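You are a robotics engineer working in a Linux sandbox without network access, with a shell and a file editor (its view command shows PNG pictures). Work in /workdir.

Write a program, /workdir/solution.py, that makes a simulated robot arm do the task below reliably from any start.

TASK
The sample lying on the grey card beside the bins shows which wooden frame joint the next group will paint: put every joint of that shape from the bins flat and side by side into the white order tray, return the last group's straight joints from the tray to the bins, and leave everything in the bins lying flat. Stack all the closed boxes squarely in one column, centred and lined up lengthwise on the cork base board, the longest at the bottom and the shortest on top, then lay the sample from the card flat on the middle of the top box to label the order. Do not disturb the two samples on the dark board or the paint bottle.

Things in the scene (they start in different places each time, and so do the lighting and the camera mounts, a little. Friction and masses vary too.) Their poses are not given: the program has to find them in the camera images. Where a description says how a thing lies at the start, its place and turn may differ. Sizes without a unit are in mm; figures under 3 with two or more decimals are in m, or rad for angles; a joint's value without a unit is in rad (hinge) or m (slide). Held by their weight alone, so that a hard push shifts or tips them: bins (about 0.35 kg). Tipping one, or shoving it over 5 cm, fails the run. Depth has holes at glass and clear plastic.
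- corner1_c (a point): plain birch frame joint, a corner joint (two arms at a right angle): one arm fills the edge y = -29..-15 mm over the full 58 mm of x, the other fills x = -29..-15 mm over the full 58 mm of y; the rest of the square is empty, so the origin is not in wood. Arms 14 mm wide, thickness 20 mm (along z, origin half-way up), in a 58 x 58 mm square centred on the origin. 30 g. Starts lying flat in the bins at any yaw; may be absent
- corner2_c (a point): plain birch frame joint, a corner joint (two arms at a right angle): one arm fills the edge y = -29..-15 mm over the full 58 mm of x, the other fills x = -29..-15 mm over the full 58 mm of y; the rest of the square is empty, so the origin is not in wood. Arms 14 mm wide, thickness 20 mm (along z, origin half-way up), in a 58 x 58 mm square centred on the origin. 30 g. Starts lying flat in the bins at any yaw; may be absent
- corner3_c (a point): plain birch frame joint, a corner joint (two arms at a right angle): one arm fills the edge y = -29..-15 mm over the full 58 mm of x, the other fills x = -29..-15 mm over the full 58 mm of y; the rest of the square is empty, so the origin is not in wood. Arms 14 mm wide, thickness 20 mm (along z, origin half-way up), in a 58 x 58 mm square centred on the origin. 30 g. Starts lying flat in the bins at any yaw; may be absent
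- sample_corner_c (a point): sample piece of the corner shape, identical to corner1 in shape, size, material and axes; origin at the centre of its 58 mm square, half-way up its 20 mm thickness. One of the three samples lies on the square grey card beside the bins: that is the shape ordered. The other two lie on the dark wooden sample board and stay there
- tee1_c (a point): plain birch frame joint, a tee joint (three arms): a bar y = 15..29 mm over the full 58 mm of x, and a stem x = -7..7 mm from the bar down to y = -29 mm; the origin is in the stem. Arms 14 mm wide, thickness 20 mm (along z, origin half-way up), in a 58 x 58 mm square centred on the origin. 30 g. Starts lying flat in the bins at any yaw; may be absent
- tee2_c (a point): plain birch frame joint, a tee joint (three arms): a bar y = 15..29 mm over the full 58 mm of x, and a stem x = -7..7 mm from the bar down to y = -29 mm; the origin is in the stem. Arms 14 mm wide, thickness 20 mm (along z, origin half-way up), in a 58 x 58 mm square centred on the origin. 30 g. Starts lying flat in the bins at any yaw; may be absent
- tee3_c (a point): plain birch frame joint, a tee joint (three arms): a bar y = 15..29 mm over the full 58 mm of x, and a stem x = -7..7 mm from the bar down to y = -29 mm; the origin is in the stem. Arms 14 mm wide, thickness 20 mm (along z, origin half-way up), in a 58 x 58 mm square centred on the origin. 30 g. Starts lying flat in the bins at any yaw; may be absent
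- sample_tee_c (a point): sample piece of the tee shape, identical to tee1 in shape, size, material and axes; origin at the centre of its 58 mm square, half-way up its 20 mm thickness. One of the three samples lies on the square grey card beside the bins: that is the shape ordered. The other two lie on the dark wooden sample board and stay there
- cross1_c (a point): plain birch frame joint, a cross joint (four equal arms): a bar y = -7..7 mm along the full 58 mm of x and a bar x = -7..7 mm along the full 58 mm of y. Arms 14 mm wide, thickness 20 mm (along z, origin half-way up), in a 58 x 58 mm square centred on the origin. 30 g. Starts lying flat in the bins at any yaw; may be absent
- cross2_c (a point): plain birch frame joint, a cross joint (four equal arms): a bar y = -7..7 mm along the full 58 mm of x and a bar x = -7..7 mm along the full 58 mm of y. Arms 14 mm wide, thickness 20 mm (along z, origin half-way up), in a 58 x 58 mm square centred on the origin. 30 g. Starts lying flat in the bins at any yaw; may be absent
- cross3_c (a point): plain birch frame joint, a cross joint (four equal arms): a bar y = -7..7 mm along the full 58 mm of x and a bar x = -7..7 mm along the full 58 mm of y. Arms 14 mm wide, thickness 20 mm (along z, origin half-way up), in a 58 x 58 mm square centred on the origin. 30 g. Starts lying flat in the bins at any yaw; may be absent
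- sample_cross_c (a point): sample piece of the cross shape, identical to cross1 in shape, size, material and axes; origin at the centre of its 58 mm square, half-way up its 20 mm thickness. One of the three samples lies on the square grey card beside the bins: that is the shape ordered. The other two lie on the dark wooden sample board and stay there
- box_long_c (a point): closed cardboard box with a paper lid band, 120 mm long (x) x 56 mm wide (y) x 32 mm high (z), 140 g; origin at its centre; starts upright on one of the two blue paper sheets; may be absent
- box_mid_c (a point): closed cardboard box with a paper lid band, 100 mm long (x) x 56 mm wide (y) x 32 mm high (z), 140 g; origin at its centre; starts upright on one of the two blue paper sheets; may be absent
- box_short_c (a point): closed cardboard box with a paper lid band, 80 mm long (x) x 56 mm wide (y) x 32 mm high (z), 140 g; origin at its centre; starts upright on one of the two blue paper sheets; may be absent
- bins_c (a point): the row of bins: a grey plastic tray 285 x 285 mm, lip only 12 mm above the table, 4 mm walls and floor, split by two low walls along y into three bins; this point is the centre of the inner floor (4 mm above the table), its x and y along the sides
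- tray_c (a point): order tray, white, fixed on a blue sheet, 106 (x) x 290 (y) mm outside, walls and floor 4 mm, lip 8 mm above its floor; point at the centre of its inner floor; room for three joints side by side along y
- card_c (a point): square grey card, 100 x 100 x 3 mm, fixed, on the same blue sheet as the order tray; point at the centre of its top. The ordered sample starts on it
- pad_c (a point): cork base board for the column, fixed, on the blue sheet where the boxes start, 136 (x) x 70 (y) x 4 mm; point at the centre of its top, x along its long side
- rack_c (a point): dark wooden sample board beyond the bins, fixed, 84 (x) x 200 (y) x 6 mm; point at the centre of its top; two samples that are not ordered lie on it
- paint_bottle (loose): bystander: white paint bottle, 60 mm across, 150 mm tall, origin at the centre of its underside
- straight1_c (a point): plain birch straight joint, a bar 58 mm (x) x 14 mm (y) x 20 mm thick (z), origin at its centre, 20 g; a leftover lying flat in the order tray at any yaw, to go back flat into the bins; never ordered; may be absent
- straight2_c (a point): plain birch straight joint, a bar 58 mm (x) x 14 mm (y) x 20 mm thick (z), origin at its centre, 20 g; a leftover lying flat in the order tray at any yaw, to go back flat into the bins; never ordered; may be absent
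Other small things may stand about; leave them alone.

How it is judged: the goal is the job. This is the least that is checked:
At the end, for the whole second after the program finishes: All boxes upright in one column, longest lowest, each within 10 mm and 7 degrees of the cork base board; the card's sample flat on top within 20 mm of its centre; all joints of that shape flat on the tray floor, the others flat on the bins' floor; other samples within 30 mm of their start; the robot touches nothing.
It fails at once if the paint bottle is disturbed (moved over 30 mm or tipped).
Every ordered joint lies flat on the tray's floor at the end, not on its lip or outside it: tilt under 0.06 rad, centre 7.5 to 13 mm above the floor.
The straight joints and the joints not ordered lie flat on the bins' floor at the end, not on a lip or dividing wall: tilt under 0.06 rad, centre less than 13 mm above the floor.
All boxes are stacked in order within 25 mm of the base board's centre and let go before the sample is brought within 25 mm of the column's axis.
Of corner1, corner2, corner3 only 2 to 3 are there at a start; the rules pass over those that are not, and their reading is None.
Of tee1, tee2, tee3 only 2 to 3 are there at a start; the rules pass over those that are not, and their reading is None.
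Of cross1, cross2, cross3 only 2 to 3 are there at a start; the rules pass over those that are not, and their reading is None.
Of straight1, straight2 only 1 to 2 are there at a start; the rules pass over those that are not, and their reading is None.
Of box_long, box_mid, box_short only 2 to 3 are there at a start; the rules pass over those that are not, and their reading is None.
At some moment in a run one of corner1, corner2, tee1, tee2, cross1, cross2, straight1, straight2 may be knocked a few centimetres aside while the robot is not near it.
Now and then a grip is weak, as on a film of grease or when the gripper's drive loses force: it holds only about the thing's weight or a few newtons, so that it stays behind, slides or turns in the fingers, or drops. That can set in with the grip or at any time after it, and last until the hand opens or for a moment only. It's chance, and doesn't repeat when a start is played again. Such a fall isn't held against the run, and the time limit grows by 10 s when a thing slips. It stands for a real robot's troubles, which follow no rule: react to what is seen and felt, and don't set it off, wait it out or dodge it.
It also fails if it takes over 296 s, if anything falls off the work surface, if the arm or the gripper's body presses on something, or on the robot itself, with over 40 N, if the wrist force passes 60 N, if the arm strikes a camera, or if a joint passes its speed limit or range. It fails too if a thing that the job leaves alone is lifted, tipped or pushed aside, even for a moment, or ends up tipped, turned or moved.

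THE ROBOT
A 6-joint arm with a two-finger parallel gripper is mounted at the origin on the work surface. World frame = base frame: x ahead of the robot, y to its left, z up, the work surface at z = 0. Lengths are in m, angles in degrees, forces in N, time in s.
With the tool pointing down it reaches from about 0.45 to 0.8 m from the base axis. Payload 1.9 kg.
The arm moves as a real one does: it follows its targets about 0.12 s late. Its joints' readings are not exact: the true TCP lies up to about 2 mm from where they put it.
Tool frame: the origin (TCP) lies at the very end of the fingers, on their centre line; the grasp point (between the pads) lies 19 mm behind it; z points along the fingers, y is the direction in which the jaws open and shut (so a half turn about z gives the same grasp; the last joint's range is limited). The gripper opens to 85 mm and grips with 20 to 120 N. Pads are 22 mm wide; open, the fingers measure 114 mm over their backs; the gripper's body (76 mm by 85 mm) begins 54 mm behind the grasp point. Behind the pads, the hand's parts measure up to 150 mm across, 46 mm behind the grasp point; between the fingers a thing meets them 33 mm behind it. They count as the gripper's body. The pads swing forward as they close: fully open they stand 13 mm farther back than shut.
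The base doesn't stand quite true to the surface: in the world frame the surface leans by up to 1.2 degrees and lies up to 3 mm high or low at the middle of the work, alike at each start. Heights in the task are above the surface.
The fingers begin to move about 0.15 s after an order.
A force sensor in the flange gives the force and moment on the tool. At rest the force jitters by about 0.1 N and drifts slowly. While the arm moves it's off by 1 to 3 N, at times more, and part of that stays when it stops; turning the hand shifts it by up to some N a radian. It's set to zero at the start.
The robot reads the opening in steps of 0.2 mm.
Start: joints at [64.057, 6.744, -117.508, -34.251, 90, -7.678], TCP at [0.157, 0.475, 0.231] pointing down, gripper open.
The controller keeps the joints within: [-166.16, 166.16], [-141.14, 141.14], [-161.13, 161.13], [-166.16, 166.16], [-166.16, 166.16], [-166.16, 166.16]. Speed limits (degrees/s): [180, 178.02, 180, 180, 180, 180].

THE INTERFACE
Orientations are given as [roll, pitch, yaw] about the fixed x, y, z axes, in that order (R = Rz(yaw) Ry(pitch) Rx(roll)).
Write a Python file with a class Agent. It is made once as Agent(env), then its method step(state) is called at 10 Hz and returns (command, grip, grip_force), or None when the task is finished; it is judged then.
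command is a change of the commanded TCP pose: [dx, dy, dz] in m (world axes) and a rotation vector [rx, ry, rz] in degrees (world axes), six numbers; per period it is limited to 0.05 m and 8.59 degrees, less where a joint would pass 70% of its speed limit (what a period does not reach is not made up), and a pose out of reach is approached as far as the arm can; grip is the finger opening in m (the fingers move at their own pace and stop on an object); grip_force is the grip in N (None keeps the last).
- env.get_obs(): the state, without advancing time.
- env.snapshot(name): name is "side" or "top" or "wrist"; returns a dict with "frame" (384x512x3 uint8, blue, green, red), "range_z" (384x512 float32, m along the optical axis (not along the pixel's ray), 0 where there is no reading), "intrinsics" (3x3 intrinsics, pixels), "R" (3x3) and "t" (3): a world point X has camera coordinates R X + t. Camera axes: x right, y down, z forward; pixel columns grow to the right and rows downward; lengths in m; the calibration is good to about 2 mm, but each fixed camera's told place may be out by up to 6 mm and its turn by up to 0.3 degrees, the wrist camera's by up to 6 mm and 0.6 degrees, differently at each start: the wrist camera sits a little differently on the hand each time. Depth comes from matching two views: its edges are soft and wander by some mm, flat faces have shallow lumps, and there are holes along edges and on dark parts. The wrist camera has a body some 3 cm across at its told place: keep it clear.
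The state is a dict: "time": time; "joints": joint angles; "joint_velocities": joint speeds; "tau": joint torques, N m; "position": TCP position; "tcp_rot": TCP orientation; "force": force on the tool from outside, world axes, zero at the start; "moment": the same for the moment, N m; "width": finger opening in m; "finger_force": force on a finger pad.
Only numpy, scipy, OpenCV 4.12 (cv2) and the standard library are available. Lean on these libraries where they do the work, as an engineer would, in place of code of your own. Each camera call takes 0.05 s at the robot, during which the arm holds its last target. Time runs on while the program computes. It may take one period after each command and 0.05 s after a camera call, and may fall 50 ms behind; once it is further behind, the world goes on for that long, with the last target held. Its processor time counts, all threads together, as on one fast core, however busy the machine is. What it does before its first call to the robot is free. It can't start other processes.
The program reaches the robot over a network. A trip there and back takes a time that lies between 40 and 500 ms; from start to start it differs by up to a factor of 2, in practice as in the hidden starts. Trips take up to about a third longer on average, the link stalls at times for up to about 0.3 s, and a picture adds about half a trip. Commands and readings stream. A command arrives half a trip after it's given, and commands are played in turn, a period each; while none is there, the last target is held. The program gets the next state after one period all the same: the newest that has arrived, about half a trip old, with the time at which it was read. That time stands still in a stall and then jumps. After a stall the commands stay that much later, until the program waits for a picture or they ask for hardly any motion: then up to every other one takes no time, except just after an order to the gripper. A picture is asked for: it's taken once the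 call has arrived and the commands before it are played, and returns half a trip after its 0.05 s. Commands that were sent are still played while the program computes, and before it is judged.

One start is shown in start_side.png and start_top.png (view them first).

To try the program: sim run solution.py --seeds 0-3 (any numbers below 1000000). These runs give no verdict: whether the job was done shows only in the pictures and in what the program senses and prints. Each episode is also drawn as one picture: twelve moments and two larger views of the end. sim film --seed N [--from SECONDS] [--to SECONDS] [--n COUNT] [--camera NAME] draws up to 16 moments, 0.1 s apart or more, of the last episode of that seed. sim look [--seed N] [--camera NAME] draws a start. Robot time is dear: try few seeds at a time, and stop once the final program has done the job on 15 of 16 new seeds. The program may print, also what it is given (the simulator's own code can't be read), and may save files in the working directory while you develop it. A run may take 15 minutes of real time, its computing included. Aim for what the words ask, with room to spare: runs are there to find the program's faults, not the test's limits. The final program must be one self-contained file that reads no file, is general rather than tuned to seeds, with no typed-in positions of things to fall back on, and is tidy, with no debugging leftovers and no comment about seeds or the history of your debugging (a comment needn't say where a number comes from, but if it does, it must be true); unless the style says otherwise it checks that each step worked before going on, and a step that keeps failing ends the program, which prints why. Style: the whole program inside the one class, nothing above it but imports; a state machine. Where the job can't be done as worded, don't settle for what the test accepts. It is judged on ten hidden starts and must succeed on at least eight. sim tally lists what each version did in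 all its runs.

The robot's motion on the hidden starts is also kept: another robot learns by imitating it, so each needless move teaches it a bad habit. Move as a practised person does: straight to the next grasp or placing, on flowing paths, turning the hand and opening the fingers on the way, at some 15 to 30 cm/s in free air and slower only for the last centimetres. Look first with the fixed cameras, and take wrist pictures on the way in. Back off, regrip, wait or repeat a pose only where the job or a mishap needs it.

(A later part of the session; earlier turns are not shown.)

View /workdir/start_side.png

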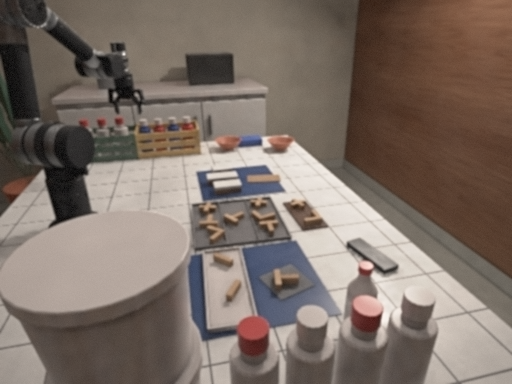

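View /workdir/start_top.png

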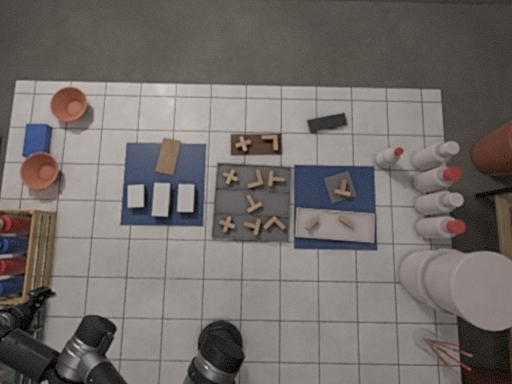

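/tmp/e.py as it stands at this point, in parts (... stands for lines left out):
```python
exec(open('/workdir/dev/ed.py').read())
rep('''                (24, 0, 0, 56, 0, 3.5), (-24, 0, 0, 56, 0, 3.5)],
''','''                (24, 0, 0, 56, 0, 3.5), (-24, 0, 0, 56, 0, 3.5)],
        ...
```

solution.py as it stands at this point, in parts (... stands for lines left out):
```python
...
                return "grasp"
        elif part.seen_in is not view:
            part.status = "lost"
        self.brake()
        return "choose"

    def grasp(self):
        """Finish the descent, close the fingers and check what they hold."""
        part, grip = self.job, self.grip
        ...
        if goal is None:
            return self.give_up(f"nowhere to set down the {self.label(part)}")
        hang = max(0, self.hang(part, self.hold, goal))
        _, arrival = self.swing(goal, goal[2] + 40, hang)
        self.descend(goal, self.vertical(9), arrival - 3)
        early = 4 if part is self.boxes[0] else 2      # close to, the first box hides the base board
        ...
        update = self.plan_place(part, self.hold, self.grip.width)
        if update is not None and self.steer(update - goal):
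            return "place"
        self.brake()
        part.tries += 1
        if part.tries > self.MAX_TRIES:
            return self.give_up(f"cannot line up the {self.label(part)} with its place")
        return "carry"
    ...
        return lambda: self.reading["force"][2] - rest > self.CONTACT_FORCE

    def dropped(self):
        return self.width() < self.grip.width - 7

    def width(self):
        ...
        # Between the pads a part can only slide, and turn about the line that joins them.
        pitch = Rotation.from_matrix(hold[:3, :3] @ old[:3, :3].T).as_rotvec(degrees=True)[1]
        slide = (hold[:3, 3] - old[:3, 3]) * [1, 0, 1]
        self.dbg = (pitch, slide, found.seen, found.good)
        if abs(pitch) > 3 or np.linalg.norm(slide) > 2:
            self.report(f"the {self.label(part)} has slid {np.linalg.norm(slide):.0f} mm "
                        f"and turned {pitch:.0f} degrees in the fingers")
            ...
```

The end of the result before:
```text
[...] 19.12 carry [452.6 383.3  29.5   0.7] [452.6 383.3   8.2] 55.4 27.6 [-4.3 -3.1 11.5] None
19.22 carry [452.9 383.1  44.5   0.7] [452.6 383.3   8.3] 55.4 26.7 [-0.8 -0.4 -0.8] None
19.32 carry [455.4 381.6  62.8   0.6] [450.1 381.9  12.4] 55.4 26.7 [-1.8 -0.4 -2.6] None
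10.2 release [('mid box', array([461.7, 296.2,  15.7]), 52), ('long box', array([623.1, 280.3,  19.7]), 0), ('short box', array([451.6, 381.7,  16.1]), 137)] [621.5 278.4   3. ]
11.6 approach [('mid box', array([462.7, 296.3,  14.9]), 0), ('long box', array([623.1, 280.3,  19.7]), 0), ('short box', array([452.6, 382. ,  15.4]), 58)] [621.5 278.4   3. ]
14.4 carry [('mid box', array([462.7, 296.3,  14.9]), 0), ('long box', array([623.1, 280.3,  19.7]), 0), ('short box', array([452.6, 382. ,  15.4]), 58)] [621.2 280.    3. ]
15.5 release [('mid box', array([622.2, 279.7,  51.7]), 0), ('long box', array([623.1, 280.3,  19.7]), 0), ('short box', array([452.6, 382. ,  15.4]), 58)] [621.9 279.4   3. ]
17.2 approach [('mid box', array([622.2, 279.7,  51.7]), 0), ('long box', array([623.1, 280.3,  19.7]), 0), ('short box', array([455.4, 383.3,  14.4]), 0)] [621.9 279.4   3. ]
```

```bash
cd /workdir; python3 - <<'E'
import pickle,numpy as np,glob
np.set_printoptions(precision=1,suppress=True,linewidth=170)
L=pickle.load(open('/workdir/data/run_1799222611404.pkl','rb'))['log']
for l in L:
    if 22.7<l['st']['time']<24.5: print(round(l['st']['time'],2),l['state'],l['pose'][:4],l['sensed'][:3],round(l['st']['width']*1000,1),round(l['st']['finger_force'],1),l['st']['force'])
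n=z=fa=0
for f in sorted(glob.glob('/workdir/data/run_*.pkl')):
    try: L=pickle.load(open(f,'rb'))['log']
    except Exception: continue
    for i,l in enumerate(L):
        if l['state'] in('carry','place'):
            n+=1
            if l['st']['finger_force']<.05:
                z+=1
                if not any(m['state'] in('search','choose') for m in L[i:i+6]): fa+=1;print(f,l['st']['time'],l['job'])
print(n,z,fa)
E
```

```text
22.73 carry [ 538.6 -336.4  115.1   -3.1] [ 476.5 -371.8  113.4] 55.4 27.1 [-0.9  1.  -1.7]
22.84 carry [ 559.9 -325.2  117.5   -3.2] [ 499.9 -359.8  116.3] 55.4 27.1 [-0.4  1.5 -1. ]
22.93 carry [ 578.6 -315.4  121.    -3.3] [ 519.2 -349.3  116.4] 55.4 27.1 [-0.4  0.6 -0.4]
23.04 carry [ 591.  -308.9  122.9   -3.4] [ 542.2 -337.1  117.6] 55.4 27.1 [-0.1  1.2 -0.2]
23.14 place [ 596.3 -306.2  116.9   -3.5] [ 585.8 -314.5  124.5] 55.4 27.1 [-0.2  1.8 -0.5]
23.38 place [ 597.  -305.8  105.3   -3.5] [ 589.8 -311.7  124.5] 55.7 10.9 [-0.7  1.5 -0.1]
23.49 place [ 597.  -305.8   95.7   -3.5] [ 592.1 -309.3  120.6] 55.2 31.4 [-0.3  0.8  0.2]
23.58 place [ 597.  -305.8   91.7   -3.5] [ 594.8 -307.2  112.2] 55.2 31.4 [-0.3  1.2 -0.3]
23.68 place [ 597.  -305.8   88.9   -3.5] [ 596.8 -306.8  101.9] 55.2 31.5 [-0.1  1.1 -1.6]
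23.79 place [ 597.  -305.8   87.4   -3.5] [ 597.3 -306.6   93.8] 55.2 31.5 [ 0.2  1.3 -1.4]
23.88 place [ 597.  -305.8   92.9   -3.5] [ 598.  -306.7   91.9] 55.2 33.0 [-6.3  5.2 13.9]
23.98 release [ 597.  -305.8   92.9   -3.5] [ 599.  -307.3   91.9] 55.2 33.4 [-7.5  5.8 18.8]
24.08 release [ 597.  -305.8   92.9   -3.5] [ 598.5 -307.    92.2] 55.2 32.7 [-5.4  4.3 11.2]
24.32 choose [ 597.3 -306.2   92.1   -3.5] [ 597.1 -306.1   91.2] 66.3 0.0 [-0.2  1.5  0.3]
2447 42 0
```

```bash
cd /workdir; cat > /tmp/e.py <<'E'
exec(open('/workdir/dev/ed.py').read())
rep("return self.width() < self.grip.width - 7",'return self.width() < self.grip.width - 7 or self.reading["finger_force"] < 0.05')
rep('''        self.brake()
        self.opening = self.grip.opening
''','''        self.brake()
        self.pose[2] = max(self.pose[2], self.sensed_hand()[2, 3] + 5)     # or the fingers would come down on it
        self.opening = self.grip.opening
''')
rep("self.swing(goal, goal[2] + 40, hang)","self.swing(goal, goal[2] + self.TRAVEL_GAP, hang)")
rep("        self.dbg = (pitch, slide, found.seen, found.good)\n","")
save()
E
python3 /tmp/e.py; sed -n 1,470p solution.py
```

```bash
cd /workdir; sed -n 470,960p solution.py
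```

```text
from types import SimpleNamespace

import cv2
import numpy as np
from scipy.optimize import leastsq, minimize
from scipy.signal import fftconvolve
from scipy.spatial import cKDTree
from scipy.spatial.transform import Rotation


class Agent:
    """Fills an order of frame joints, stacks the boxes and labels the column.

    A state machine.  Each state is a generator that yields once per control period and
    returns the name of the next state:

        survey -> choose -> approach -> grasp -> carry -> place -> release -> choose ... -> finish

    and, after a mishap, search (for a lost part) or push (one that stands on edge or is wedged in).
    Every picture updates one model of the scene, and choose works from that model alone.

    Lengths are in mm and angles in degrees, in a frame whose z is normal to the work surface.
    The hand's frame has its origin at the TCP, x towards the wrist camera, y along the jaws'
    travel and z up the fingers.  A hand pose is (x, y, z, yaw, lean about x, lean about y).
    """

    # Outlines, as unions of rectangles (centre x, centre y, half length, half width).
    # "rolled" is a straight joint lying on its side.
    OUTLINE = {
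        "corner": [(0, -22, 29, 7), (-22, 0, 7, 29)],
        "tee": [(0, 22, 29, 7), (0, 0, 7, 29)],
        "cross": [(0, 0, 29, 7), (0, 0, 7, 29)],
        "straight": [(0, 0, 29, 7)],
        "rolled": [(0, 0, 29, 10)],
        "long box": [(0, 0, 60, 28)],
        "mid box": [(0, 0, 50, 28)],
        "short box": [(0, 0, 40, 28)],
        "bins": [(0, 0, 142.5, 142.5)],
        "tray": [(0, 0, 53, 145)],
        "board": [(0, 0, 68, 35)],
    }
    WALLS = {
        "bins": [(-140.5, 0, 2, 142.5), (-46.5, 0, 2, 142.5), (46.5, 0, 2, 142.5), (140.5, 0, 2, 142.5),
                 (0, -140.5, 142.5, 2), (0, 140.5, 142.5, 2)],
        "tray": [(-51, 0, 2, 145), (51, 0, 2, 145), (0, -143, 53, 2), (0, 143, 53, 2)],
    }
    WALL_HEIGHT = 8
    JOINTS = ("corner", "tee", "cross", "straight")
    BOXES = ("long box", "mid box", "short box")
    THICKNESS = {"corner": 20, "tee": 20, "cross": 20, "straight": 20, "rolled": 14,
                 "long box": 32, "mid box": 32, "short box": 32}
    SYMMETRY = {"corner": 360, "tee": 360, "cross": 90, "bins": 90}     # all others: 180
    SLOT_PITCH = 88

    # Grasps in the part's frame: x, y, yaw of the hand, width between the pads, lean, cost.
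    # The cheap ones lie nearest to the centre of mass.  A rolled joint is taken by its ends with
    # the hand leaning one way, and set down flat with the hand leaning the other way.  An upturned
    # box is stood on end in the same way, and then pushed over.
    GRASPS = {
        "corner": [(0, -22, 0, 14, 0, 0), (-22, 0, 90, 14, 0, 0), (16, -22, 0, 14, 0, 2.5),
                   (-22, 16, 90, 14, 0, 2.5), (0, -22, 90, 58, 0, 3), (-22, 0, 0, 58, 0, 3)],
        "tee": [(0, 0, 90, 14, 0, 0), (0, 0, 0, 58, 0, 1), (0, -16, 90, 14, 0, 2.5),
                (22, 22, 0, 14, 0, 3), (-22, 22, 0, 14, 0, 3), (0, 22, 90, 58, 0, 3)],
        "cross": [(0, 0, 45, 42, 0, 0), (0, 0, 135, 42, 0, 0), (0, 0, 0, 58, 0, 1.5), (0, 0, 90, 58, 0, 1.5),
                  (22, 0, 0, 14, 0, 2), (-22, 0, 0, 14, 0, 2), (0, 22, 90, 14, 0, 2), (0, -22, 90, 14, 0, 2)],
        "straight": [(0, 0, 0, 14, 0, 0), (14, 0, 0, 14, 0, 2), (-14, 0, 0, 14, 0, 2), (0, 0, 90, 58, 0, 2.5)],
        "rolled": [(0, 0, 90, 58, 36, 0), (0, 0, 90, 58, -36, 0), (0, 0, 0, 20, 0, 5),
                   (14, 0, 0, 20, 0, 7), (-14, 0, 0, 20, 0, 7), (0, 0, 90, 58, 0, 7)],
        "box": [(0, 0, 0, 56, 0, 0), (12, 0, 0, 56, 0, 2), (-12, 0, 0, 56, 0, 2),
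                (24, 0, 0, 56, 0, 3.5), (-24, 0, 0, 56, 0, 3.5)],
        "upturned": [(20, 0, 0, 56, 36, 0), (-20, 0, 0, 56, -36, 0), (0, 0, 0, 56, 0, 5),
                     (24, 0, 0, 56, 0, 7), (-24, 0, 0, 56, 0, 7)],
    }

    PERIOD = 0.1
    SPEED, CLIMB_SPEED, TOUCH_SPEED = 255, 170, 55    # mm/s
    TURN_SPEED, LEAN_SPEED = 72, 40                     # degrees/s
    ACCELERATION = 600                                  # mm/s^2
    LOOK_HEIGHT = 80        # fingertips above a part when its picture is taken
    TRAVEL_GAP = 28         # between the hand or its load and whatever it passes over
    RELEASE_GAP = 1.6       # under a part when it is let go
    MAX_LEAN = 38
    GRIP_FORCE, CONTACT_FORCE = 25, 7                   # N
    WOOD = 0.055            # least warmth of colour of birch and cork
    MAX_TRIES = 16          # approaches, searches and pushes spent on one part
    TIME_LIMIT = 288

    # ------------------------------------------------------------------ state machine

    def __init__(self, env):
        cv2.setNumThreads(1)
        self.env = env
        self.states = {state.__name__: state for state in (
            self.survey, self.choose, self.approach, self.grasp, self.carry, self.place, self.release,
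            self.search, self.push, self.finish)}
        self.running = self.survey()
        self.reading = None
        self.random = np.random.default_rng(0)

        self.to_world = np.eye(4)       # work frame -> robot's world frame
        self.mount = None               # wrist camera in the hand's frame, as told
        self.mount_error = np.zeros(3)
        self.top_shift = np.zeros(3)    # brings the top camera into line with the wrist camera
        self.first_shift = np.zeros(3)  # the same at the first look
        self.top_errors = []
        self.white = {}
        self.rays = {}
        self.templates = {(kind, yaw): self.template(kind, yaw, 2, 68 if kind in self.BOXES else 42)
                          for kind in self.THICKNESS for yaw in range(-10, 360, 5)}
        self.rim_points = {kind: self.trace(rects) for kind, rects in self.OUTLINE.items()}
        self.wall_points = {kind: self.trace(rects) for kind, rects in self.WALLS.items()}

        self.parts, self.boxes = [], []
        self.bins = self.tray = self.board = self.sample = None
        self.clutter = np.zeros((0, 3))
        self.work_area = None           # rectangle around all of the above

        self.pose = self.sent = None    # commanded hand pose; the same as last sent
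        self.queue = np.zeros((0, 6))   # its planned change in each coming period
        self.opening = 85
        self.job = self.grip = self.hold = self.spot = None

    def step(self, state):
        self.reading = state
        if state["time"] > self.TIME_LIMIT:
            return self.give_up("out of time")
        while True:
            try:
                next(self.running)
                return self.command()
            except StopIteration as end:
                if end.value is None:
                    return None
                self.running = self.states[end.value]()

    def report(self, text):
        print(f"{self.reading['time']:5.1f} s  {text}")

    def give_up(self, why):
        self.report(f"giving up: {why}")

    def survey(self):
        """Calibrate the cameras and find everything in the top camera's picture."""
        for _ in range(3):
            top, wrist = self.env.snapshot("top"), self.env.snapshot("wrist")
            self.calibrate(top, wrist)
            self.pose = self.pose_of(self.sensed_hand())
            self.sent = self.pose.copy()
            problem = self.take_stock(self.make_view("top", top))
            if problem is None:
                self.report("to move: " + ", ".join(self.label(p) for p in self.parts if not self.done(p)))
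                return "choose"
            yield
        return self.give_up(problem)

    def choose(self):
        """Pick the next part to move; the hand keeps rising meanwhile."""
        yield from self.follow(1)
        if all(self.done(p) for p in self.parts):
            return "finish"
        troubled = [p for status in ("lost", "standing") for p in self.parts if p.status == status]
        self.job = troubled[0] if troubled else self.next_job()
        if self.job is None:
            return self.give_up("no room to set down any of the parts that are left")
        self.job.tries += 1
        if self.job.tries > self.MAX_TRIES:
            return self.give_up(f"the {self.label(self.job)} failed {self.MAX_TRIES} times")
        return {"lost": "search", "standing": "push"}.get(self.job.status, "approach")

    def approach(self):
        """Swing over to the part, take its picture on the way in and correct the aim."""
        part = self.job
        self.grip = self.plan_grasp(part)
        if self.grip is None:
            if part.seen_in.close:
                return "push"
            part.status = "lost"
            return "search"
        entry = self.along_fingers(self.grip.pose, self.grip.depth + 5)
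        lift, arrival = self.swing(self.grip.pose + entry, self.top_of(part) + self.LOOK_HEIGHT, 0)
        self.descend(self.grip.pose, entry, arrival - 3)
        yield from self.follow(lift)
        self.opening = self.grip.opening
        yield from self.follow(arrival - lift - 1)

        view = self.look("wrist")
        self.observe(view)
        planned = self.grip.pose
        if part.seen_in is view and part.status in ("flat", "tilted") and not self.done(part):
            self.grip = self.plan_grasp(part)
            if self.grip is not None and self.steer(self.grip.pose - planned):
                self.opening = self.grip.opening
                return "grasp"
        elif part.seen_in is not view:
            part.status = "lost"
        self.brake()
        return "choose"

    def grasp(self):
        """Finish the descent, close the fingers and check what they hold."""
        part, grip = self.job, self.grip
        if (yield from self.follow(watch=self.contact_watch())):
            self.report(f"the fingers touched something above the {self.label(part)}")
            yield from self.recoil()
            return "choose"
        self.opening = 0
        deadline = self.reading["time"] + 2
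        while self.reading["time"] < deadline:
            before, read_at = self.width(), self.reading["time"]
            yield
            still = self.reading["time"] > read_at and abs(self.width() - before) < 0.5
            if self.width() < grip.width - 5 or (still and self.width() < grip.opening - 2):
                break
        if abs(self.width() - grip.width) > 4:
            self.report(f"missed the {self.label(part)}: the fingers stopped at {self.width():.0f} mm")
            yield from self.let_go(grip.opening)
            return "choose"

        # The pads centre the part between them and square it up; along them it stays where it lay.
        self.hold = grip.hold.copy()
        self.hold[[0, 2], 3] = (np.linalg.inv(self.sensed_hand()) @ part.pose)[[0, 2], 3]
        grip.width = self.width()
        if part.kind == "rolled" and grip.lean:
            rolls = [self.hold @ self.turn("x", angle) for angle in (-90, 90)]
            part.kind, self.hold = "straight", max(rolls, key=lambda hold: hold[2, 2])
        part.status, self.spot = "held", None
        return "carry"

    def carry(self):
        """Swing the part to its place, checking both the grip and the place on the way in."""
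        part = self.job
        goal = self.plan_place(part, self.hold, self.grip.width)
        if goal is None:
            return self.give_up(f"nowhere to set down the {self.label(part)}")
        hang = max(0, self.hang(part, self.hold, goal))
        _, arrival = self.swing(goal, goal[2] + self.TRAVEL_GAP, hang)
        self.descend(goal, self.vertical(9), arrival - 3)
        early = 4 if part is self.boxes[0] else 2      # close to, the first box hides the base board
        if (yield from self.follow(arrival - early, self.dropped)):
            return self.note_drop()

        view = self.look("wrist")
        if self.dropped() or not (self.grip.lean or self.check_hold(view)):
            return self.note_drop()
        self.observe(view)
        if self.spot[0].kind == "yard":
            self.refine_yard(view, self.spot[0])
        update = self.plan_place(part, self.hold, self.grip.width)
        if update is not None and self.steer(update - goal):
            return "place"
        self.brake()
        part.tries += 1
        if part.tries > self.MAX_TRIES:
            return self.give_up(f"cannot line up the {self.label(part)} with its place")
        return "carry"

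    def place(self):
        """Lower the part until it is just clear of its support, or touches."""
        touched = self.contact_watch()
        if (yield from self.follow(watch=lambda: touched() or self.dropped())):
            if self.dropped():
                return self.note_drop()
            gap = self.sensed_hand()[2, 3] - self.end_pose()[2]
            self.report(f"the {self.label(self.job)} touched down {gap:.0f} mm early")
            yield from self.recoil(rise=0)
        return "release"

    def release(self):
        """Let go, and check the result while the fingers open."""
        part = self.job
        part.pose = self.matrix_of(self.pose) @ self.hold
        part.status = "unsure" if part.pose[2, 2] > 0.7 else "lost"
        yield from self.let_go(self.release_opening(self.grip.width))
        self.report(f"{self.label(part)} set down" + ("" if self.done(part) else ", but it is not right yet"))
        return "choose"

    def search(self):
        """Look for a lost part: from here, from above its last trace, and with the arm out of the top camera's way."""
        part = self.job
        self.opening = max(self.opening, 30 if self.grip is None else self.grip.opening)
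        low = 150 if part.kind in self.BOXES else 100      # clear of the part even if it stands on end
        for height, aside in ((None, False), (low, False), (low + 60, False), (low + 60, True), (low, False)):
            if height is not None:
                trace = part.pose[:2, 3]
                if aside:
                    trace = max((f.pose[:2, 3] for f in (self.tray, self.board)), key=lambda p: np.linalg.norm(p - trace))
                yaw = np.clip(self.pose[3], self.bearing(trace) - 100, self.bearing(trace) + 100)
                vantage = trace - 35 * self.planar(0, 0, yaw)[:2, 0]
                vantage *= np.clip(np.linalg.norm(vantage), 420, 780) / np.linalg.norm(vantage)
                goal = np.array([*vantage, min(self.skyline(trace[None])[0] + height, 260), yaw, 0, 0])
                self.swing(goal, goal[2], 0)
            yield from self.follow()
            for camera in ("wrist", "top"):
                self.observe(self.look(camera))
                if part.status != "lost":
                    return "choose"
        return self.give_up(f"cannot find the {self.label(part)}")

    def push(self):
        """With the back of the shut fingers, fell a part that stands on edge or slide a wedged one free."""
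        part = self.job
        start, push = self.plan_push(part)
        if start is None:
            return self.give_up(f"there is no room to grip or to push the {self.label(part)}")
        self.report(f"pushing the {self.label(part)}")
        self.opening = 0
        _, arrival = self.swing(start, self.rim_of(part)[:, 2].max() + 25, 0)
        self.descend(start, self.vertical(15), arrival - 2)
        if (yield from self.follow(watch=self.contact_watch())):
            yield from self.recoil()
        else:
            self.stroke(push, 90)
            rest = np.array(self.reading["force"])
            yield from self.follow(watch=lambda: np.linalg.norm(self.reading["force"] - rest) > self.CONTACT_FORCE)
            self.brake()
            self.stroke(self.vertical(45), self.CLIMB_SPEED)
            yield from self.follow(3)
        part.status = "lost"
        part.pose[:2, 3] += push[:2] / 2
        return "choose"

    def finish(self):
        """Rise clear and check the whole scene once more."""
        self.stroke(self.vertical(25), self.CLIMB_SPEED)
        yield from self.follow()
        self.observe(self.look("top"))
        if not all(self.done(p) for p in self.parts):
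            return "choose"
        offsets = [np.linalg.norm(self.local(self.board.pose, p.pose[:3, 3])[:2]) for p in self.boxes + [self.sample]]
        self.report("job done; boxes and sample off the board's centre by " + ", ".join(f"{d:.1f}" for d in offsets) + " mm")
        return None

    def let_go(self, opening):
        """Open the fingers, look at the scene meanwhile, and start to rise."""
        self.opening = opening
        yield
        self.observe(self.look("top"), skip=self.job)
        deadline = self.reading["time"] + 2
        yield
        while self.width() < opening - 6 and self.reading["time"] < deadline:
            yield
        view = self.look("wrist")
        self.pose = self.pose_of(view.hand)     # at rest and touching nothing, so any difference is lost motion
        self.sent = self.pose.copy()
        self.observe(view)
        self.rise(self.top_of(self.job) + 12 - self.pose[2])

    def note_drop(self):
        self.report(f"the {self.label(self.job)} fell out of the fingers")
        self.job.pose, self.job.status = self.sensed_hand() @ self.hold, "lost"
        self.brake()
        self.pose[2] = max(self.pose[2], self.sensed_hand()[2, 3] + 5)     # or the fingers would come down on it
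        self.opening = self.grip.opening
        self.stroke(self.vertical(max(0, self.skyline(self.pose[None, :2])[0] + 50 - self.end_pose()[2])), self.CLIMB_SPEED)
        return "choose"

    # ------------------------------------------------------------------ the job

    def label(self, part):
        return "sample" if part is self.sample else part.kind.replace("rolled", "straight")

    def done(self, part):
        """Whether the part is known to lie as the job asks."""
        if part.status != "flat" or part.upturned:
            return False
        fixture = part.fixture
        x, y, _ = self.local(fixture.pose, part.pose[:3, 3])
        bottom = part.pose[2, 3] - self.THICKNESS[part.kind] / 2
        if fixture is not self.board:
            return self.within(fixture, part.pose) and part.kind != "rolled" and bottom - part.floor < 3.5
        below = self.beneath(part)
        if (below is not None and not self.done(below)) or abs(bottom - self.support(part, fixture)) > 9:
            return False
        if part is self.sample:
            return np.hypot(x, y) < 11
        return np.hypot(x, y) < 6 and abs(self.wrap(self.yaw_of(part.pose) - self.yaw_of(fixture.pose), 180)) < 4

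    def beneath(self, part):
        """The box that this box, or the sample, goes on."""
        level = len(self.boxes) if part is self.sample else [p is part for p in self.boxes].index(True)
        return self.boxes[level - 1] if level else None

    def support(self, part, fixture):
        below = self.beneath(part) if fixture is self.board else None
        return fixture.pose[2, 3] if below is None else self.top_of(below)

    def lying_on(self, part):
        """A part that rests on this one, if there is any."""
        for other in self.known(part):
            if other.pose[2, 3] > part.pose[2, 3] + 7:
                rim = self.local(part.pose, self.rim_of(other))
                if (self.distance(self.OUTLINE[part.kind], rim[:, :2]) < -1).any():
                    return other
        return None

    def next_job(self):
        """The nearest part that can be moved now; joints and boxes are each seen through in one go."""
        def remoteness(part):
            return np.linalg.norm(part.pose[:2, 3] - self.pose[:2]) + 1000 * (part.status == "unsure")

        waiting = [p for p in self.parts if not self.done(p)]
        joints = sorted((p for p in waiting if p.fixture is not self.board), key=remoteness)
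        column = [p for p in self.boxes if not self.done(p)][:1]
        if self.job is None:
            joints_first = bool(joints and column) and remoteness(joints[0]) < remoteness(column[0])
        else:
            joints_first = self.job.fixture is not self.board
        for part in (joints + column if joints_first else column + joints) or waiting:
            while self.lying_on(part) is not None:
                part = self.lying_on(part)
            if part.status != "flat" or part.kind == "rolled" or part.fixture is self.board:
                return part
            grip = self.plan_grasp(part)
            if grip is None or self.find_spot(part, part.fixture, grip.hold, grip.width, grip.pose) is not None:
                return part

        # Nothing has room where it belongs: lift something out of the tray, to be laid down afresh or put aside.
        in_tray = [p for p in self.parts if self.within(self.tray, p.pose)]
        return min(in_tray, key=lambda p: (p.fixture is self.tray, p.tries), default=None)

    def within(self, fixture, pose):
        return self.distance(self.OUTLINE[fixture.kind], self.local(fixture.pose, pose[:3, 3])) < 0

    # ------------------------------------------------------------------ grasps and places

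    def obstacles(self, without=None, near=None, radius=170):
        """Points on the tops of everything that the hand and its load must stay clear of."""
        clouds = [self.clutter]
        clouds += [self.rim_of(p) for p in self.known(without)]
        for fixture in (self.bins, self.tray):
            clouds.append(self.placed(fixture.pose, self.wall_points[fixture.kind], self.WALL_HEIGHT))
        points = np.vstack(clouds)
        return points if near is None else points[np.linalg.norm(points[:, :2] - near[:2], axis=1) < radius]

    def room(self, points, frame, solids):
        """Least sideways gap between the points and solids given as (rectangles, underside) in the frame."""
        if frame[2, 2] < 0.98:
            points = np.vstack([points - (0, 0, depth) for depth in (0, 5, 10, 15)])    # their sides matter too
        local = self.local(frame, points)
        gaps = [self.distance(rects, local[local[:, 2] > underside - 2, :2]).min(initial=50)
                for rects, underside in solids]
        return min(gaps)

    def hand_solids(self, opening, width):
        half, tip = opening / 2, self.setback(width)
        return [([(0, -half - 4, 11, 4), (0, half + 4, 11, 4)], tip),
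                ([(0, -half - 7, 11, 7.5), (0, half + 7, 11, 7.5)], tip + 8),
                ([(0, 0, 20, half + 32)], tip + 42),
                ([(0, 0, 40, 70)], 73),
                ([(70, 9, 22, 22)], 118)]

    @staticmethod
    def setback(opening):
        """How far the fingertips stand behind the TCP at this opening."""
        return 57 - np.sqrt(57 ** 2 - (opening / 2 - 5) ** 2)

    @staticmethod
    def release_opening(width):
        return width + 11

    def reachable(self, pose):
        """Whether the arm can take this pose with its wrist well above the table and its last joint in range."""
        hand = self.matrix_of(pose)
        wrist = hand[:3, 3] + 224 * hand[:3, 2]
        link = np.cross([-wrist[1], wrist[0], 0], hand[:3, 2])
        forearm_end = wrist - 214 * link / np.linalg.norm(link)
        span = np.linalg.norm(forearm_end - [0, 0, 264])
        return 150 < span < 630 and forearm_end[2] > 110 and abs(pose[3] - self.bearing(pose) + 7) < 145

    def grasp_options(self, part):
```

```text
    def grasp_options(self, part):
        """(cost, hand frame in the part's frame, width, depth, lean) of every way to take the part."""
        boxed, tilted = part.kind in self.BOXES, part.status == "tilted"
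        for x, y, yaw, width, lean, cost in self.GRASPS["upturned" if part.upturned else "box" if boxed else part.kind]:
            depths = ((14, 10) if lean else (20, 13)) if boxed else (5, 3) if lean else (15, 9, 6)
            # On a sloping part the hand may stand more upright than the part does.
            up = part.pose[2, :3] @ self.planar(0, 0, yaw)[:3, :3]
            slope = np.degrees(np.arctan2(up[0], up[2]))
            leans = [lean] if not tilted else [lean + slope] if lean else [0, slope / 2, np.clip(slope, -35, 35)]
            for rank, depth in enumerate(depths):
                for pitch in leans:
                    frame = self.planar(x, y, yaw, self.THICKNESS[part.kind] / 2 - depth) @ self.turn("y", pitch)
                    frame = frame @ self.planar(0, 0, 0, -self.setback(width))
                    for flip in (0, 180):
                        yield (cost + 2 * rank + abs(pitch - lean) / 15, frame @ self.planar(0, 0, flip),
                               width, depth, lean)

    def plan_grasp(self, part):
        """The best trade of room for the fingers, balance of the part and little turning of the hand."""
        points = self.obstacles(part, part.pose[:3, 3])
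        yaw_now = self.end_pose()[3]
        options = []
        for cost, frame, width, depth, lean in self.grasp_options(part):
            pose = self.pose_of(part.pose @ frame)
            cost += abs(pose[3] - yaw_now) / 110 + abs(pose[3] - self.bearing(pose)) / 220
            options.append((cost, pose, frame, width, depth, lean))
        best = None
        for cost, pose, frame, width, depth, lean in sorted(options, key=lambda option: option[0]):
            if best is not None and best.score > 6 - cost:
                break
            if np.linalg.norm(pose[4:]) > self.MAX_LEAN + 4 or not self.reachable(pose):
                continue
            hand = part.pose @ frame
            # A hand that is not square to the part can meet the part's own other arms.
            nearby = points if frame[2, 2] > 0.998 else np.vstack([points, self.rim_of(part)])
            for margin in (8, 6, 4):
                opening = width + 2 * margin
                if hand[2, 3] - self.fingertip_reach(hand, opening, width) < part.floor + 1.5:
                    continue
                room = min(margin, self.room(nearby, hand, self.hand_solids(opening, width)))
                score = min(room, 6) + 2 * min(room, 3) - 6 - cost
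                if room >= self.least_room(pose) and (best is None or score > best.score):
                    best = SimpleNamespace(score=score, pose=pose, hold=np.linalg.inv(frame),
                                           width=width, opening=opening, depth=depth, lean=lean)
        return best

    @staticmethod
    def least_room(pose):
        return 1.5 + np.linalg.norm(pose[4:]) / 12

    def fingertip_reach(self, hand, opening, width):
        """How far the lowest corner of the fingers lies below the TCP."""
        return np.abs(hand[2, :3]) @ (11, opening / 2 + 8, -self.setback(width))

    def plan_push(self, part):
        """Where to set the fingers beside the part, and the push that takes it to the freest side."""
        points, cloud = self.obstacles(part, part.pose[:3, 3]), self.rim_of(part)
        top = cloud[:, 2].max()
        if part.status == "standing":
            ways, height, length = part.ways, top - 12, 0.65 * (top - part.floor)
            aim = cloud[cloud[:, 2] > top - 10, :2].mean(axis=0)
        else:
            ways = [self.planar(0, 0, self.yaw_of(part.pose) + turn)[:2, 0] for turn in range(0, 360, 90)]
            height, length, aim = part.floor + 11, 50 if part.kind in self.BOXES else 18, cloud[:, :2].mean(axis=0)
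        best = (np.inf, None, None)
        for way in ways:
            yaw = self.bearing(aim) + self.wrap(self.bearing(way) - 90 - self.bearing(aim), 180)
            near_face = np.percentile((cloud[:, :2] - aim) @ way, 2)
            start = np.array([*aim + (near_face - 20) * way, height, yaw, 0, 0])
            push = np.array([*way * (10 + length), 0, 0, 0, 0])
            room = min(self.room(points, self.matrix_of(start + share * push), self.hand_solids(0, 0))
                       for share in (0, 0.5, 1))
            in_the_way = cKDTree(cloud[:, :2] + length * way).query(points[:, :2])[0] < 5
            crowding = (points[in_the_way, 2] - part.floor).clip(0).sum()
            if room > 3 and self.reachable(start) and crowding < best[0]:
                best = (crowding, start, push)
        return best[1:]

    def plan_place(self, part, hold, width):
        """Hand pose for setting the held part down; a spot once chosen is kept while it stays free."""
        below = self.beneath(part) if part.fixture is self.board else None
        ready = part.kind != "rolled" and not part.upturned and (below is None or self.done(below))
        if self.spot is not None and (ready or self.spot[0] is not self.board):
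            pose, room = self.try_spot(part, self.spot, hold, width, self.obstacles(part))
            if room > 1:
                return pose
        for fixture in (part.fixture, None) if ready else (None,):
            self.spot = self.find_spot(part, fixture or self.find_yard(), hold, width, self.end_pose())
            if self.spot is not None:
                return self.try_spot(part, self.spot, hold, width, self.obstacles(part))[0]
        return None

    def find_yard(self):
        """A bare patch of the work surface near the hand, for putting a part aside."""
        card = self.rim_points["board"] @ [[1, 0], [0, 2]] + self.sample.first_seen[:2]
        taken = np.vstack([self.obstacles()[:, :2], self.placed(self.board.pose, self.rim_points["board"], 0)[:, :2], card])
        spots = self.grid(81, 15).reshape(-1, 2) + self.work_area[:2]
        spots = spots[(self.distance([self.work_area], spots) < -110) & (np.abs(np.linalg.norm(spots, axis=1) - 590) < 140)]
        gaps = cKDTree(taken).query(spots, distance_upper_bound=100)[0].clip(max=100)
        spot = spots[np.argmax(gaps - np.linalg.norm(spots - self.pose[:2], axis=1) / 12)]
        return SimpleNamespace(kind="yard", pose=self.planar(*spot, self.bearing(spot), self.top_shift[2] + 6))

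    def find_spot(self, part, fixture, hold, width, start):
        """The cheapest free spot (fixture, x, y, yaw) for the part, or None."""
        points = self.obstacles(part, fixture.pose[:3, 3], 300)
        here = self.local(fixture.pose, start[:3])
        yaw_now = start[3] - self.pose_of(np.linalg.inv(hold))[3] - self.yaw_of(fixture.pose)
        if fixture is self.bins:
            spots = self.bin_spots(part, points, here, yaw_now, 200)
            tiers = [(spots[:30], 4), (spots, 2)]
        elif fixture is self.tray:
            tiers = [(self.tray_spots(part, here, (0,)), 4), (self.tray_spots(part, here, range(-24, 25, 8)), 2)]
        else:
            # A part that is still to be turned over is laid so that the hand can lean across the arm.
            yaws = (90, 270) if part.upturned else (0, 180) if part.kind in self.BOXES + ("rolled",) else range(0, 360, 90)
            tiers = [([(0, 0, yaw, 0) for yaw in yaws], 0)]
        for spots, needed in tiers:
            best, best_score = None, -np.inf
            for x, y, yaw, cost in spots:
                if 7 - cost <= best_score:
                    continue
                pose, room = self.try_spot(part, (fixture, x, y, yaw), hold, width, points)
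                score = min(room, 7) - cost - abs(pose[3] - start[3]) / 45
                if room > max(needed, self.least_room(pose) - 2) and score > best_score:
                    best, best_score = (fixture, x, y, yaw), score
            if best is not None:
                return best
        return None

    def tray_spots(self, part, here, shifts):
        """Squared-up spots in the tray's three slots, next to the joints already there."""
        taken = [self.local(self.tray.pose, p.pose[:3, 3])[1] for p in self.parts
                 if p is not part and p.fixture is self.tray and self.done(p)]
        spots = []
        for slot in (-self.SLOT_PITCH, 0, self.SLOT_PITCH):
            if taken and min(abs(slot - y) for y in taken) > 1.5 * self.SLOT_PITCH:
                continue
            cost = abs(slot - here[1]) / 100
            spots += [(0, slot + shift, yaw, cost + abs(shift) / 8) for shift in shifts for yaw in range(0, 360, 90)
                      if abs(slot + shift) < 115]
        return spots

    def bin_spots(self, part, points, here, yaw_now, count):
        """The roomiest near spots in the bins, ranked roughly; find_spot checks them exactly."""
        xs = (np.array([-93.5, 0, 93.5])[:, None] + [-14, -7, 0, 7, 14]).ravel()
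        x, y, yaw = (a.ravel() for a in np.meshgrid(xs, np.arange(-119, 120, 7.), np.arange(0, 360, 30.)))
        if part.kind == "straight":
            probes = np.array([(-22, 0), (0, 0), (22, 0), (0, -17), (0, 17)])
        else:
            probes = np.array([(cx + s * (hx - 7), cy + s * (hy - 7))
                               for cx, cy, hx, hy in self.OUTLINE[part.kind] for s in (-1, 0, 1)])
        spots = (x + 1j * y)[:, None] + np.exp(1j * np.radians(yaw))[:, None] * (probes @ [1, 1j])
        tree = cKDTree(self.local(self.bins.pose, points)[:, :2])
        grid = np.stack(np.meshgrid(*[np.arange(-170, 171, 4)] * 2), axis=-1)
        gaps = tree.query(grid, distance_upper_bound=23)[0].clip(max=23).astype(np.float32)
        gap = cv2.remap(gaps, ((spots.real + 170) / 4).astype(np.float32), ((spots.imag + 170) / 4).astype(np.float32),
                        cv2.INTER_LINEAR).min(axis=1)
        cost = (23 - gap) / 2 + np.hypot(x - here[0], y - here[1]) / 70
        ranked = np.argsort(cost + np.abs(self.wrap(yaw - yaw_now, 360)) / 45)
        ranked = ranked[gap[ranked] > 9][:count]
        return [(x[i], y[i], yaw[i], cost[i]) for i in ranked]

    def try_spot(self, part, spot, hold, width, points):
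        """Hand pose that puts the part on the spot, and the room around the part and the hand there."""
        fixture, x, y, yaw = spot
        half = self.THICKNESS[part.kind] / 2
        target = fixture.pose @ self.planar(x, y, yaw)
        floor = self.support(part, fixture)
        target[2, 3] = floor + half
        rolls = (-90, 90) if part.upturned and self.grip.lean else (0,)
        square = self.pose_of(max((target @ self.turn("y", roll) @ np.linalg.inv(hold) for roll in rolls),
                                  key=lambda hand: hand[2, 2]))
        lean = np.linalg.norm(square[4:])
        for limit in (self.MAX_LEAN, 18):
            # What the hand cannot lean, the part tips down by itself when it is let go.
            pose = np.r_[square[:4], square[4:] * min(1, limit / max(lean, 1e-6))]
            hand = self.matrix_of(pose)
            pose[:2] += target[:2, 3] - (hand @ hold)[:2, 3]
            fingertips = self.fingertip_reach(hand, self.release_opening(width), width) + 1
            pose[2] = floor + max(self.hang(part, hold, pose), fingertips) + self.RELEASE_GAP
            if lean - limit < 25 + 30 * (limit == self.MAX_LEAN) and self.reachable(pose):
                break
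        else:
            return pose, -np.inf
        near = points[(np.linalg.norm(points[:, :2] - target[:2, 3], axis=1) < 140) & (points[:, 2] > floor + 3)]
        return pose, min(self.room(near, target, [(self.OUTLINE[part.kind], -half)]),
                         self.room(near, self.matrix_of(pose), self.hand_solids(self.release_opening(width), width)))

    def hang(self, part, hold, pose):
        """How far the held part reaches below the TCP with the hand turned as in this pose."""
        return pose[2] - self.corners(part.kind, self.matrix_of(pose) @ hold)[:, 2].min()

    # ------------------------------------------------------------------ motion

    def command(self):
        """The change from the pose last sent to the present one, in the robot's terms."""
        old, new = (self.to_world @ self.matrix_of(pose) for pose in (self.sent, self.pose))
        self.sent = self.pose.copy()
        turn = Rotation.from_matrix(new[:3, :3] @ old[:3, :3].T).as_rotvec(degrees=True)
        return [*(new[:3, 3] - old[:3, 3]) / 1000, *turn], self.opening / 1000, self.GRIP_FORCE

    def follow(self, periods=None, watch=None):
        """Play the queued motion, or so many periods of it.  Returns True if the watch cut it short."""
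        for _ in range(len(self.queue) if periods is None else periods):
            if watch is not None and watch():
                return True
            if len(self.queue):
                self.pose, self.queue = self.pose + self.queue[0], self.queue[1:]
            yield
        return False

    def end_pose(self):
        return self.pose + self.queue.sum(axis=0)

    @staticmethod
    def vertical(height):
        return np.array([0, 0, height, 0, 0, 0])

    def profile(self, change, speed, ramp=0.15):
        """Share of a smooth stroke that falls into each period."""
        turning = np.hypot(change[3] / self.TURN_SPEED, np.linalg.norm(change[4:]) / self.LEAN_SPEED)
        length = max(np.linalg.norm(change[:3]), turning * speed, 0.1)
        ramp = max(min(speed / self.ACCELERATION, np.sqrt(length / self.ACCELERATION)), ramp)
        duration = max(length / speed, ramp) + ramp
        count = int(np.ceil(duration / self.PERIOD - 1e-6))
        times = (np.arange(count) + 0.5) * duration / count
        rates = np.sin(np.pi / 2 * np.clip(np.minimum(times, duration - times) / ramp, 0, 1)) ** 2
        return rates / rates.sum()

    def blend(self, steps, start=0):
        """Add per-period changes to the queue, so that they overlap with what is planned.  Returns their end."""
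        start = max(start, 0)
        end = start + len(steps)
        self.queue = np.pad(self.queue, ((0, max(0, end - len(self.queue))), (0, 0)))
        self.queue[start:end] += steps
        return end

    def stroke(self, change, speed, start=0, ramp=0.15):
        return self.blend(np.outer(self.profile(change, speed, ramp), change), start)

    def along_fingers(self, pose, length):
        return np.r_[self.matrix_of(pose)[:3, 2] * length, 0, 0, 0]

    def rise(self, height):
        """Start backing out along the fingers."""
        self.stroke(self.along_fingers(self.pose, max(height, 0)), self.CLIMB_SPEED)

    def skyline(self, path):
        """Height of the highest thing near each point of the path."""
        points = self.obstacles()[::4]
        near = np.abs(path[:, :1] + 1j * path[:, 1:2] - (points[:, 0] + 1j * points[:, 1])) < 72
        return np.where(near, points[:, 2], self.top_shift[2]).max(axis=1)

    def swing(self, goal, height, hang):
        """Queue an arc that ends at this height above the goal, clear of everything on the way.

        Returns the periods after which the hand is clear at the start and has arrived."""
        start = self.end_pose()
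        across = goal - start
        across[2] = 0
        shares = self.profile(across, self.SPEED)
        progress = np.cumsum(shares)
        skyline = self.skyline(start[:2] + np.outer(progress, across[:2])) + hang
        first = max(start[2], min(height, start[2] + 55))
        lead = np.abs(np.subtract.outer(*[np.arange(len(shares))] * 2))
        needed = (skyline + self.TRAVEL_GAP - 14 * np.maximum(lead - 2, 0)).max(axis=1)
        levels = np.maximum(first + (height - first) * progress, needed)
        levels = np.convolve(np.pad(levels, 2, "edge"), np.array([1, 2, 3, 2, 1]) / 9, "valid")

        self.stroke(self.vertical(levels[0] - start[2]), self.CLIMB_SPEED)
        heights = self.pose[2] + np.cumsum(self.queue[:, 2])
        clear = max(skyline[0] + 2, self.pose[2] + 10 * (self.job.status == "held"))
        lift = int(np.argmax(heights >= min(clear, levels[0] - 1)))
        steps = np.outer(shares, across)
        steps[:, 2] = np.diff(levels, prepend=levels[0])
        return lift + 1, self.blend(steps, lift)

    def descend(self, goal, entry, start):
        """Queue the way down to the goal; the last stretch, from goal + entry, is taken slowly."""
        end = self.stroke(goal + entry - self.end_pose(), self.CLIMB_SPEED, start)
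        self.stroke(-entry, self.TOUCH_SPEED, end - 3, ramp=0.3)

    def steer(self, change):
        """Blend a correction into the descent, if it is small enough to be made in time."""
        if np.linalg.norm(change[:2]) > 15 or abs(change[2]) > 12 or np.linalg.norm(change[3:]) > 12:
            return False
        self.stroke(change, self.CLIMB_SPEED)
        return True

    def brake(self):
        """Replace the planned motion by a short run-out that goes no lower."""
        rate = self.queue[0].copy() if len(self.queue) else np.zeros(6)
        rate[2] = max(rate[2], 0)
        self.queue = np.outer([0.6, 0.25], rate)

    def recoil(self, rise=25):
        """Take the load off an unexpected contact at once."""
        self.pose = self.pose.copy()
        self.pose[2] = self.sensed_hand()[2, 3] + 1
        self.queue = np.zeros((0, 6))
        yield
        if rise:
            self.rise(rise)

    def contact_watch(self):
        rest = self.reading["force"][2]
        return lambda: self.reading["force"][2] - rest > self.CONTACT_FORCE

    def dropped(self):
        return self.width() < self.grip.width - 7 or self.reading["finger_force"] < 0.05

    def width(self):
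        return self.reading["width"] * 1000

    def sensed_hand(self):
        hand = np.eye(4)
        hand[:3, :3] = Rotation.from_euler("xyz", self.reading["tcp_rot"], degrees=True).as_matrix() * [1, -1, -1]
        hand[:3, 3] = np.asarray(self.reading["position"]) * 1000
        return np.linalg.inv(self.to_world) @ hand

    # ------------------------------------------------------------------ cameras

    def look(self, camera):
        shot = self.env.snapshot(camera)
        self.reading = self.env.get_obs()
        return self.make_view(camera, shot)

    def camera_pose(self, shot):
        pose = np.eye(4)
        pose[:3, :3], pose[:3, 3] = shot["R"].T, -1000 * shot["R"].T @ shot["t"]
        return np.linalg.inv(self.to_world) @ pose

    def make_view(self, camera, shot):
        """A picture as points in the work frame (NaN without depth), with their warmth and brightness."""
        pose, hand = self.camera_pose(shot), None
        if camera == "wrist":
            hand = pose @ np.linalg.inv(self.mount)
            pose[:3, 3] -= hand[:3, :3] @ self.mount_error
        else:
            pose[:3, 3] += self.top_shift
        if camera not in self.rays:
            rows, columns = np.indices(shot["range_z"].shape)
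            pixels = np.dstack([columns, rows, np.ones_like(rows)])
            self.rays[camera] = (1000 * pixels @ np.linalg.inv(shot["intrinsics"]).T).astype(np.float32)
        depth = np.where(shot["range_z"] > 0, shot["range_z"], np.float32("nan"))
        points = cv2.transform(self.rays[camera] * depth[..., None], pose[:3])
        colour = shot["frame"].astype(np.float32)
        balance = np.array([[-1, 0, 1], [1, 1, 1]]) / self.white.get(camera, 255)
        excess, total = cv2.split(cv2.transform(colour, balance))
        return SimpleNamespace(close=camera == "wrist", pose=pose, hand=hand, lens=shot["intrinsics"], points=points,
                               warmth=excess / (total + 0.1), brightness=total / 3)

    def calibrate(self, top, wrist):
        """Level the work frame on the table; find the wrist camera's true place from the finger pads."""
        self.to_world, self.top_shift, self.mount_error = np.eye(4), np.zeros(3), np.zeros(3)
        points = self.make_view("top", top).points[::3, ::3]
        colours = top["frame"][::3, ::3]
        table = self.in_reach(points) & (np.abs(points[..., 2]) < 30)
        table &= colours[..., 2] > np.percentile(colours[table][:, 2], 35)
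        self.white["top"] = np.median(colours[table], axis=0)
        plane = self.fit_plane(points[table], np.eye(4), 4.5)
        self.to_world[:3, :3] = plane[:3, :3]
        self.to_world[:3, 3] = plane[:3, 2] * (plane[:3, 2] @ plane[:3, 3])

        hand = self.sensed_hand()
        self.mount = np.linalg.inv(hand) @ self.camera_pose(wrist)
        points = self.make_view("wrist", wrist).points
        table = np.abs(points[..., 2]) < 20
        self.white["wrist"] = np.median(wrist["frame"][table], axis=0)
        x, y, z = self.local(hand, points[points[..., 2] > hand[2, 3]]).T
        pads = (np.abs(z - 33) < 9) & (np.abs(np.abs(y) - 45) < 15)
        error_x = self.peak(x[pads]) - 11
        error_y = (self.peak(y[pads & (y > 0)]) + self.peak(y[pads & (y < 0)])) / 2
        pad_end = self.setback(self.width()) + 37
        ends = (np.abs(np.abs(y - error_y) - self.width() / 2 - 3.5) < 2.5) & (np.abs(x - error_x - 4.5) < 4.5)
        error_z = self.peak(z[ends & (np.abs(z - pad_end) < 10)]) - pad_end
        self.mount_error = np.array([error_x, error_y, error_z])
        self.top_shift[2] = np.median(points[table][:, 2]) - error_z
        self.first_shift = self.top_shift.copy()

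    @staticmethod
    def peak(values):
        """The value that most of the values crowd around."""
        centre = values[np.argmax((np.abs(values[:, None] - values[::5]) < 1).sum(axis=1))]
        for _ in range(3):
            centre = values[np.abs(values - centre) < 1].mean()
        return centre

    @staticmethod
    def in_reach(points):
        radius = np.hypot(points[..., 0], points[..., 1])
        return (points[..., 0] > 0) & (radius > 330) & (radius < 880)

    def in_work_area(self, points):
        return self.in_reach(points) & (self.distance([self.work_area], points) < 0)

    def pixels(self, view, points):
        rays = self.local(view.pose, points) @ view.lens.T
        return rays[..., :2] / rays[..., 2:]

    def sample_plane(self, view, frame, half, cell):
        """What the camera sees towards each cell of a square grid in the frame's xy plane."""
        count = int(np.ceil(half / cell))
        to_grid = np.array([[cell, 0, -count * cell], [0, cell, -count * cell], [0, 0, 0], [0, 0, 1]])
        to_pixels = view.lens @ (np.linalg.inv(view.pose) @ frame @ to_grid)[:3]

        def warp(image):
            return cv2.warpPerspective(image, to_pixels, (2 * count + 1,) * 2, borderValue=(np.nan,) * 3,
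                                       flags=cv2.INTER_LINEAR | cv2.WARP_INVERSE_MAP)
        return warp(view.points), warp(view.warmth), warp(view.brightness)

    # ------------------------------------------------------------------ first look

    def take_stock(self, view):
        """Build the model of the scene.  Returns what is wrong with it, or None."""
        self.parts, self.clutter = [], np.zeros((0, 3))
        ground, cell, centre = self.top_shift[2], 4, np.array([600, 0])
        points, warmth, brightness = self.sample_plane(view, self.planar(*centre, 0, ground + 8), 680, cell)
        grid = self.grid(len(points), cell) + centre
        strip = np.abs(grid[0, :, 0] - centre[0]) < 320
        points, warmth, brightness, grid = points[:, strip], warmth[:, strip], brightness[:, strip], grid[:, strip]
        known = np.isfinite(points[..., 2]).astype(np.float32)
        height = cv2.blur(np.nan_to_num(points[..., 2] - ground), (3, 3)) / (cv2.blur(known, (3, 3)) + 1e-6)
        wood, blue = warmth > self.WOOD, warmth < -0.025
        low = self.in_reach(grid) & ((height < 17) | (wood & (height < 35)))

        def locate(kind, evidence, level):
            evidence = np.where(low, np.nan_to_num(evidence, nan=-1), -1).astype(np.float32)
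            half, radius = self.SYMMETRY.get(kind, 180) // 2, np.hypot(*self.OUTLINE[kind][0][2:])
            coarse, trials = cv2.resize(evidence, None, fx=0.5, fy=0.5, interpolation=cv2.INTER_AREA), []
            for yaw in range(-half, half, 6):
                scores = fftconvolve(coarse + 1, self.template(kind, yaw, 2 * cell, radius), mode="same")
                _, score, _, (column, row) = cv2.minMaxLoc(scores)
                trials.append((score, (*grid[2 * row, 2 * column] + cell / 2, yaw)))
            x, y, yaw = self.align(kind, grid, evidence, max(trials)[1], cell)
            inside = self.distance(self.OUTLINE[kind], self.unplace(grid, x, y, yaw)) < 0
            fixture = SimpleNamespace(kind=kind, pose=self.planar(x, y, yaw, ground + level), range=None,
                                      first_seen=np.array([x, y, ground + level]))
            return fixture, inside, evidence[inside].mean()

        raised = np.clip((height - 2.5) / 2.5, -1, 1)
        grey = np.where(wood, 0.5, np.clip((0.82 - brightness) / 0.1, -1, 1))
        self.bins, in_bins, bins_fit = locate("bins", np.where(blue, -1, (2 * grey + raised) / 3), 4)
        self.tray, _, tray_fit = locate("tray", np.where(blue | in_bins, -1, raised), 6)
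        beside_blue = cv2.dilate(blue.astype(np.uint8), np.ones((31, 31), np.uint8)) > 0
        cork = np.clip(np.minimum((warmth - self.WOOD) / 0.04, (brightness - 0.4) / 0.1), -1, 1)
        self.board, _, board_fit = locate("board", np.where(beside_blue & (height < 15), cork, -1), 6)
        if min(bins_fit, tray_fit, board_fit) < 0.3:
            return "cannot make out the bins, the tray and the base board"

        def on_sheet(pose):
            ring = np.abs(np.linalg.norm(grid - pose[:2, 3], axis=-1) - 75) < 15
            return blue[ring].mean() > 0.15

        # Parts start in the bins or on the blue sheets.
        sheets = (view.warmth < -0.025) & (view.points[..., 2] < ground + 10)
        region = cv2.dilate(cv2.erode(sheets.astype(np.uint8), None), np.ones((41, 41), np.uint8)) > 0
        region |= np.linalg.norm(view.points[..., :2] - self.bins.pose[:2, 3], axis=-1) < 200
        region &= self.in_reach(view.points) & (view.points[..., 2] < ground + 45)
        for kinds in (self.BOXES, self.JOINTS):
            for found in self.detect(view, kinds, region):
                if kinds is self.BOXES:
                    fixture = self.board if on_sheet(found.pose) else None
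                elif self.within(self.bins, found.pose) or self.within(self.tray, found.pose):
                    fixture = self.bins
                else:
                    fixture = self.board if found.kind != "straight" and on_sheet(found.pose) else None
                if fixture is not None:
                    part = SimpleNamespace(kind=found.kind, pose=found.pose, floor=found.floor, fixture=fixture,
                                           status="flat", range=None, first_seen=found.pose[:3, 3].copy(),
                                           upturned=False, seen_in=view, tries=0)
                    self.parts.append(part)
        self.boxes = [p for kind in self.BOXES for p in self.parts if p.kind == kind]
        samples = [p for p in self.parts if p.fixture is self.board and p.kind in self.JOINTS]
        counts = {kind: sum(p.kind == kind and p.fixture is self.bins for p in self.parts) for kind in self.JOINTS}
        if len(samples) != 1:
            return "cannot make out the sample on the card"
        if len(self.boxes) < 2 or len({p.kind for p in self.boxes}) < len(self.boxes):
            return "cannot make out the boxes"
        if not 1 <= counts.pop("straight") <= 2 or not all(2 <= count <= 3 for count in counts.values()):
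            return "cannot make out the joints"
        self.sample = samples[0]
        for part in self.parts:
            if part.kind == self.sample.kind and part is not self.sample:
                part.fixture = self.tray

        extent = np.vstack([self.obstacles()[:, :2], self.placed(self.board.pose, self.rim_points["board"], 0)[:, :2]])
        low, high = extent.min(axis=0) - 120, extent.max(axis=0) + 120
        self.work_area = (*(low + high) / 2, *(high - low) / 2)

        # Whatever else stands up from the table, the robot apart, is to be left alone.
```

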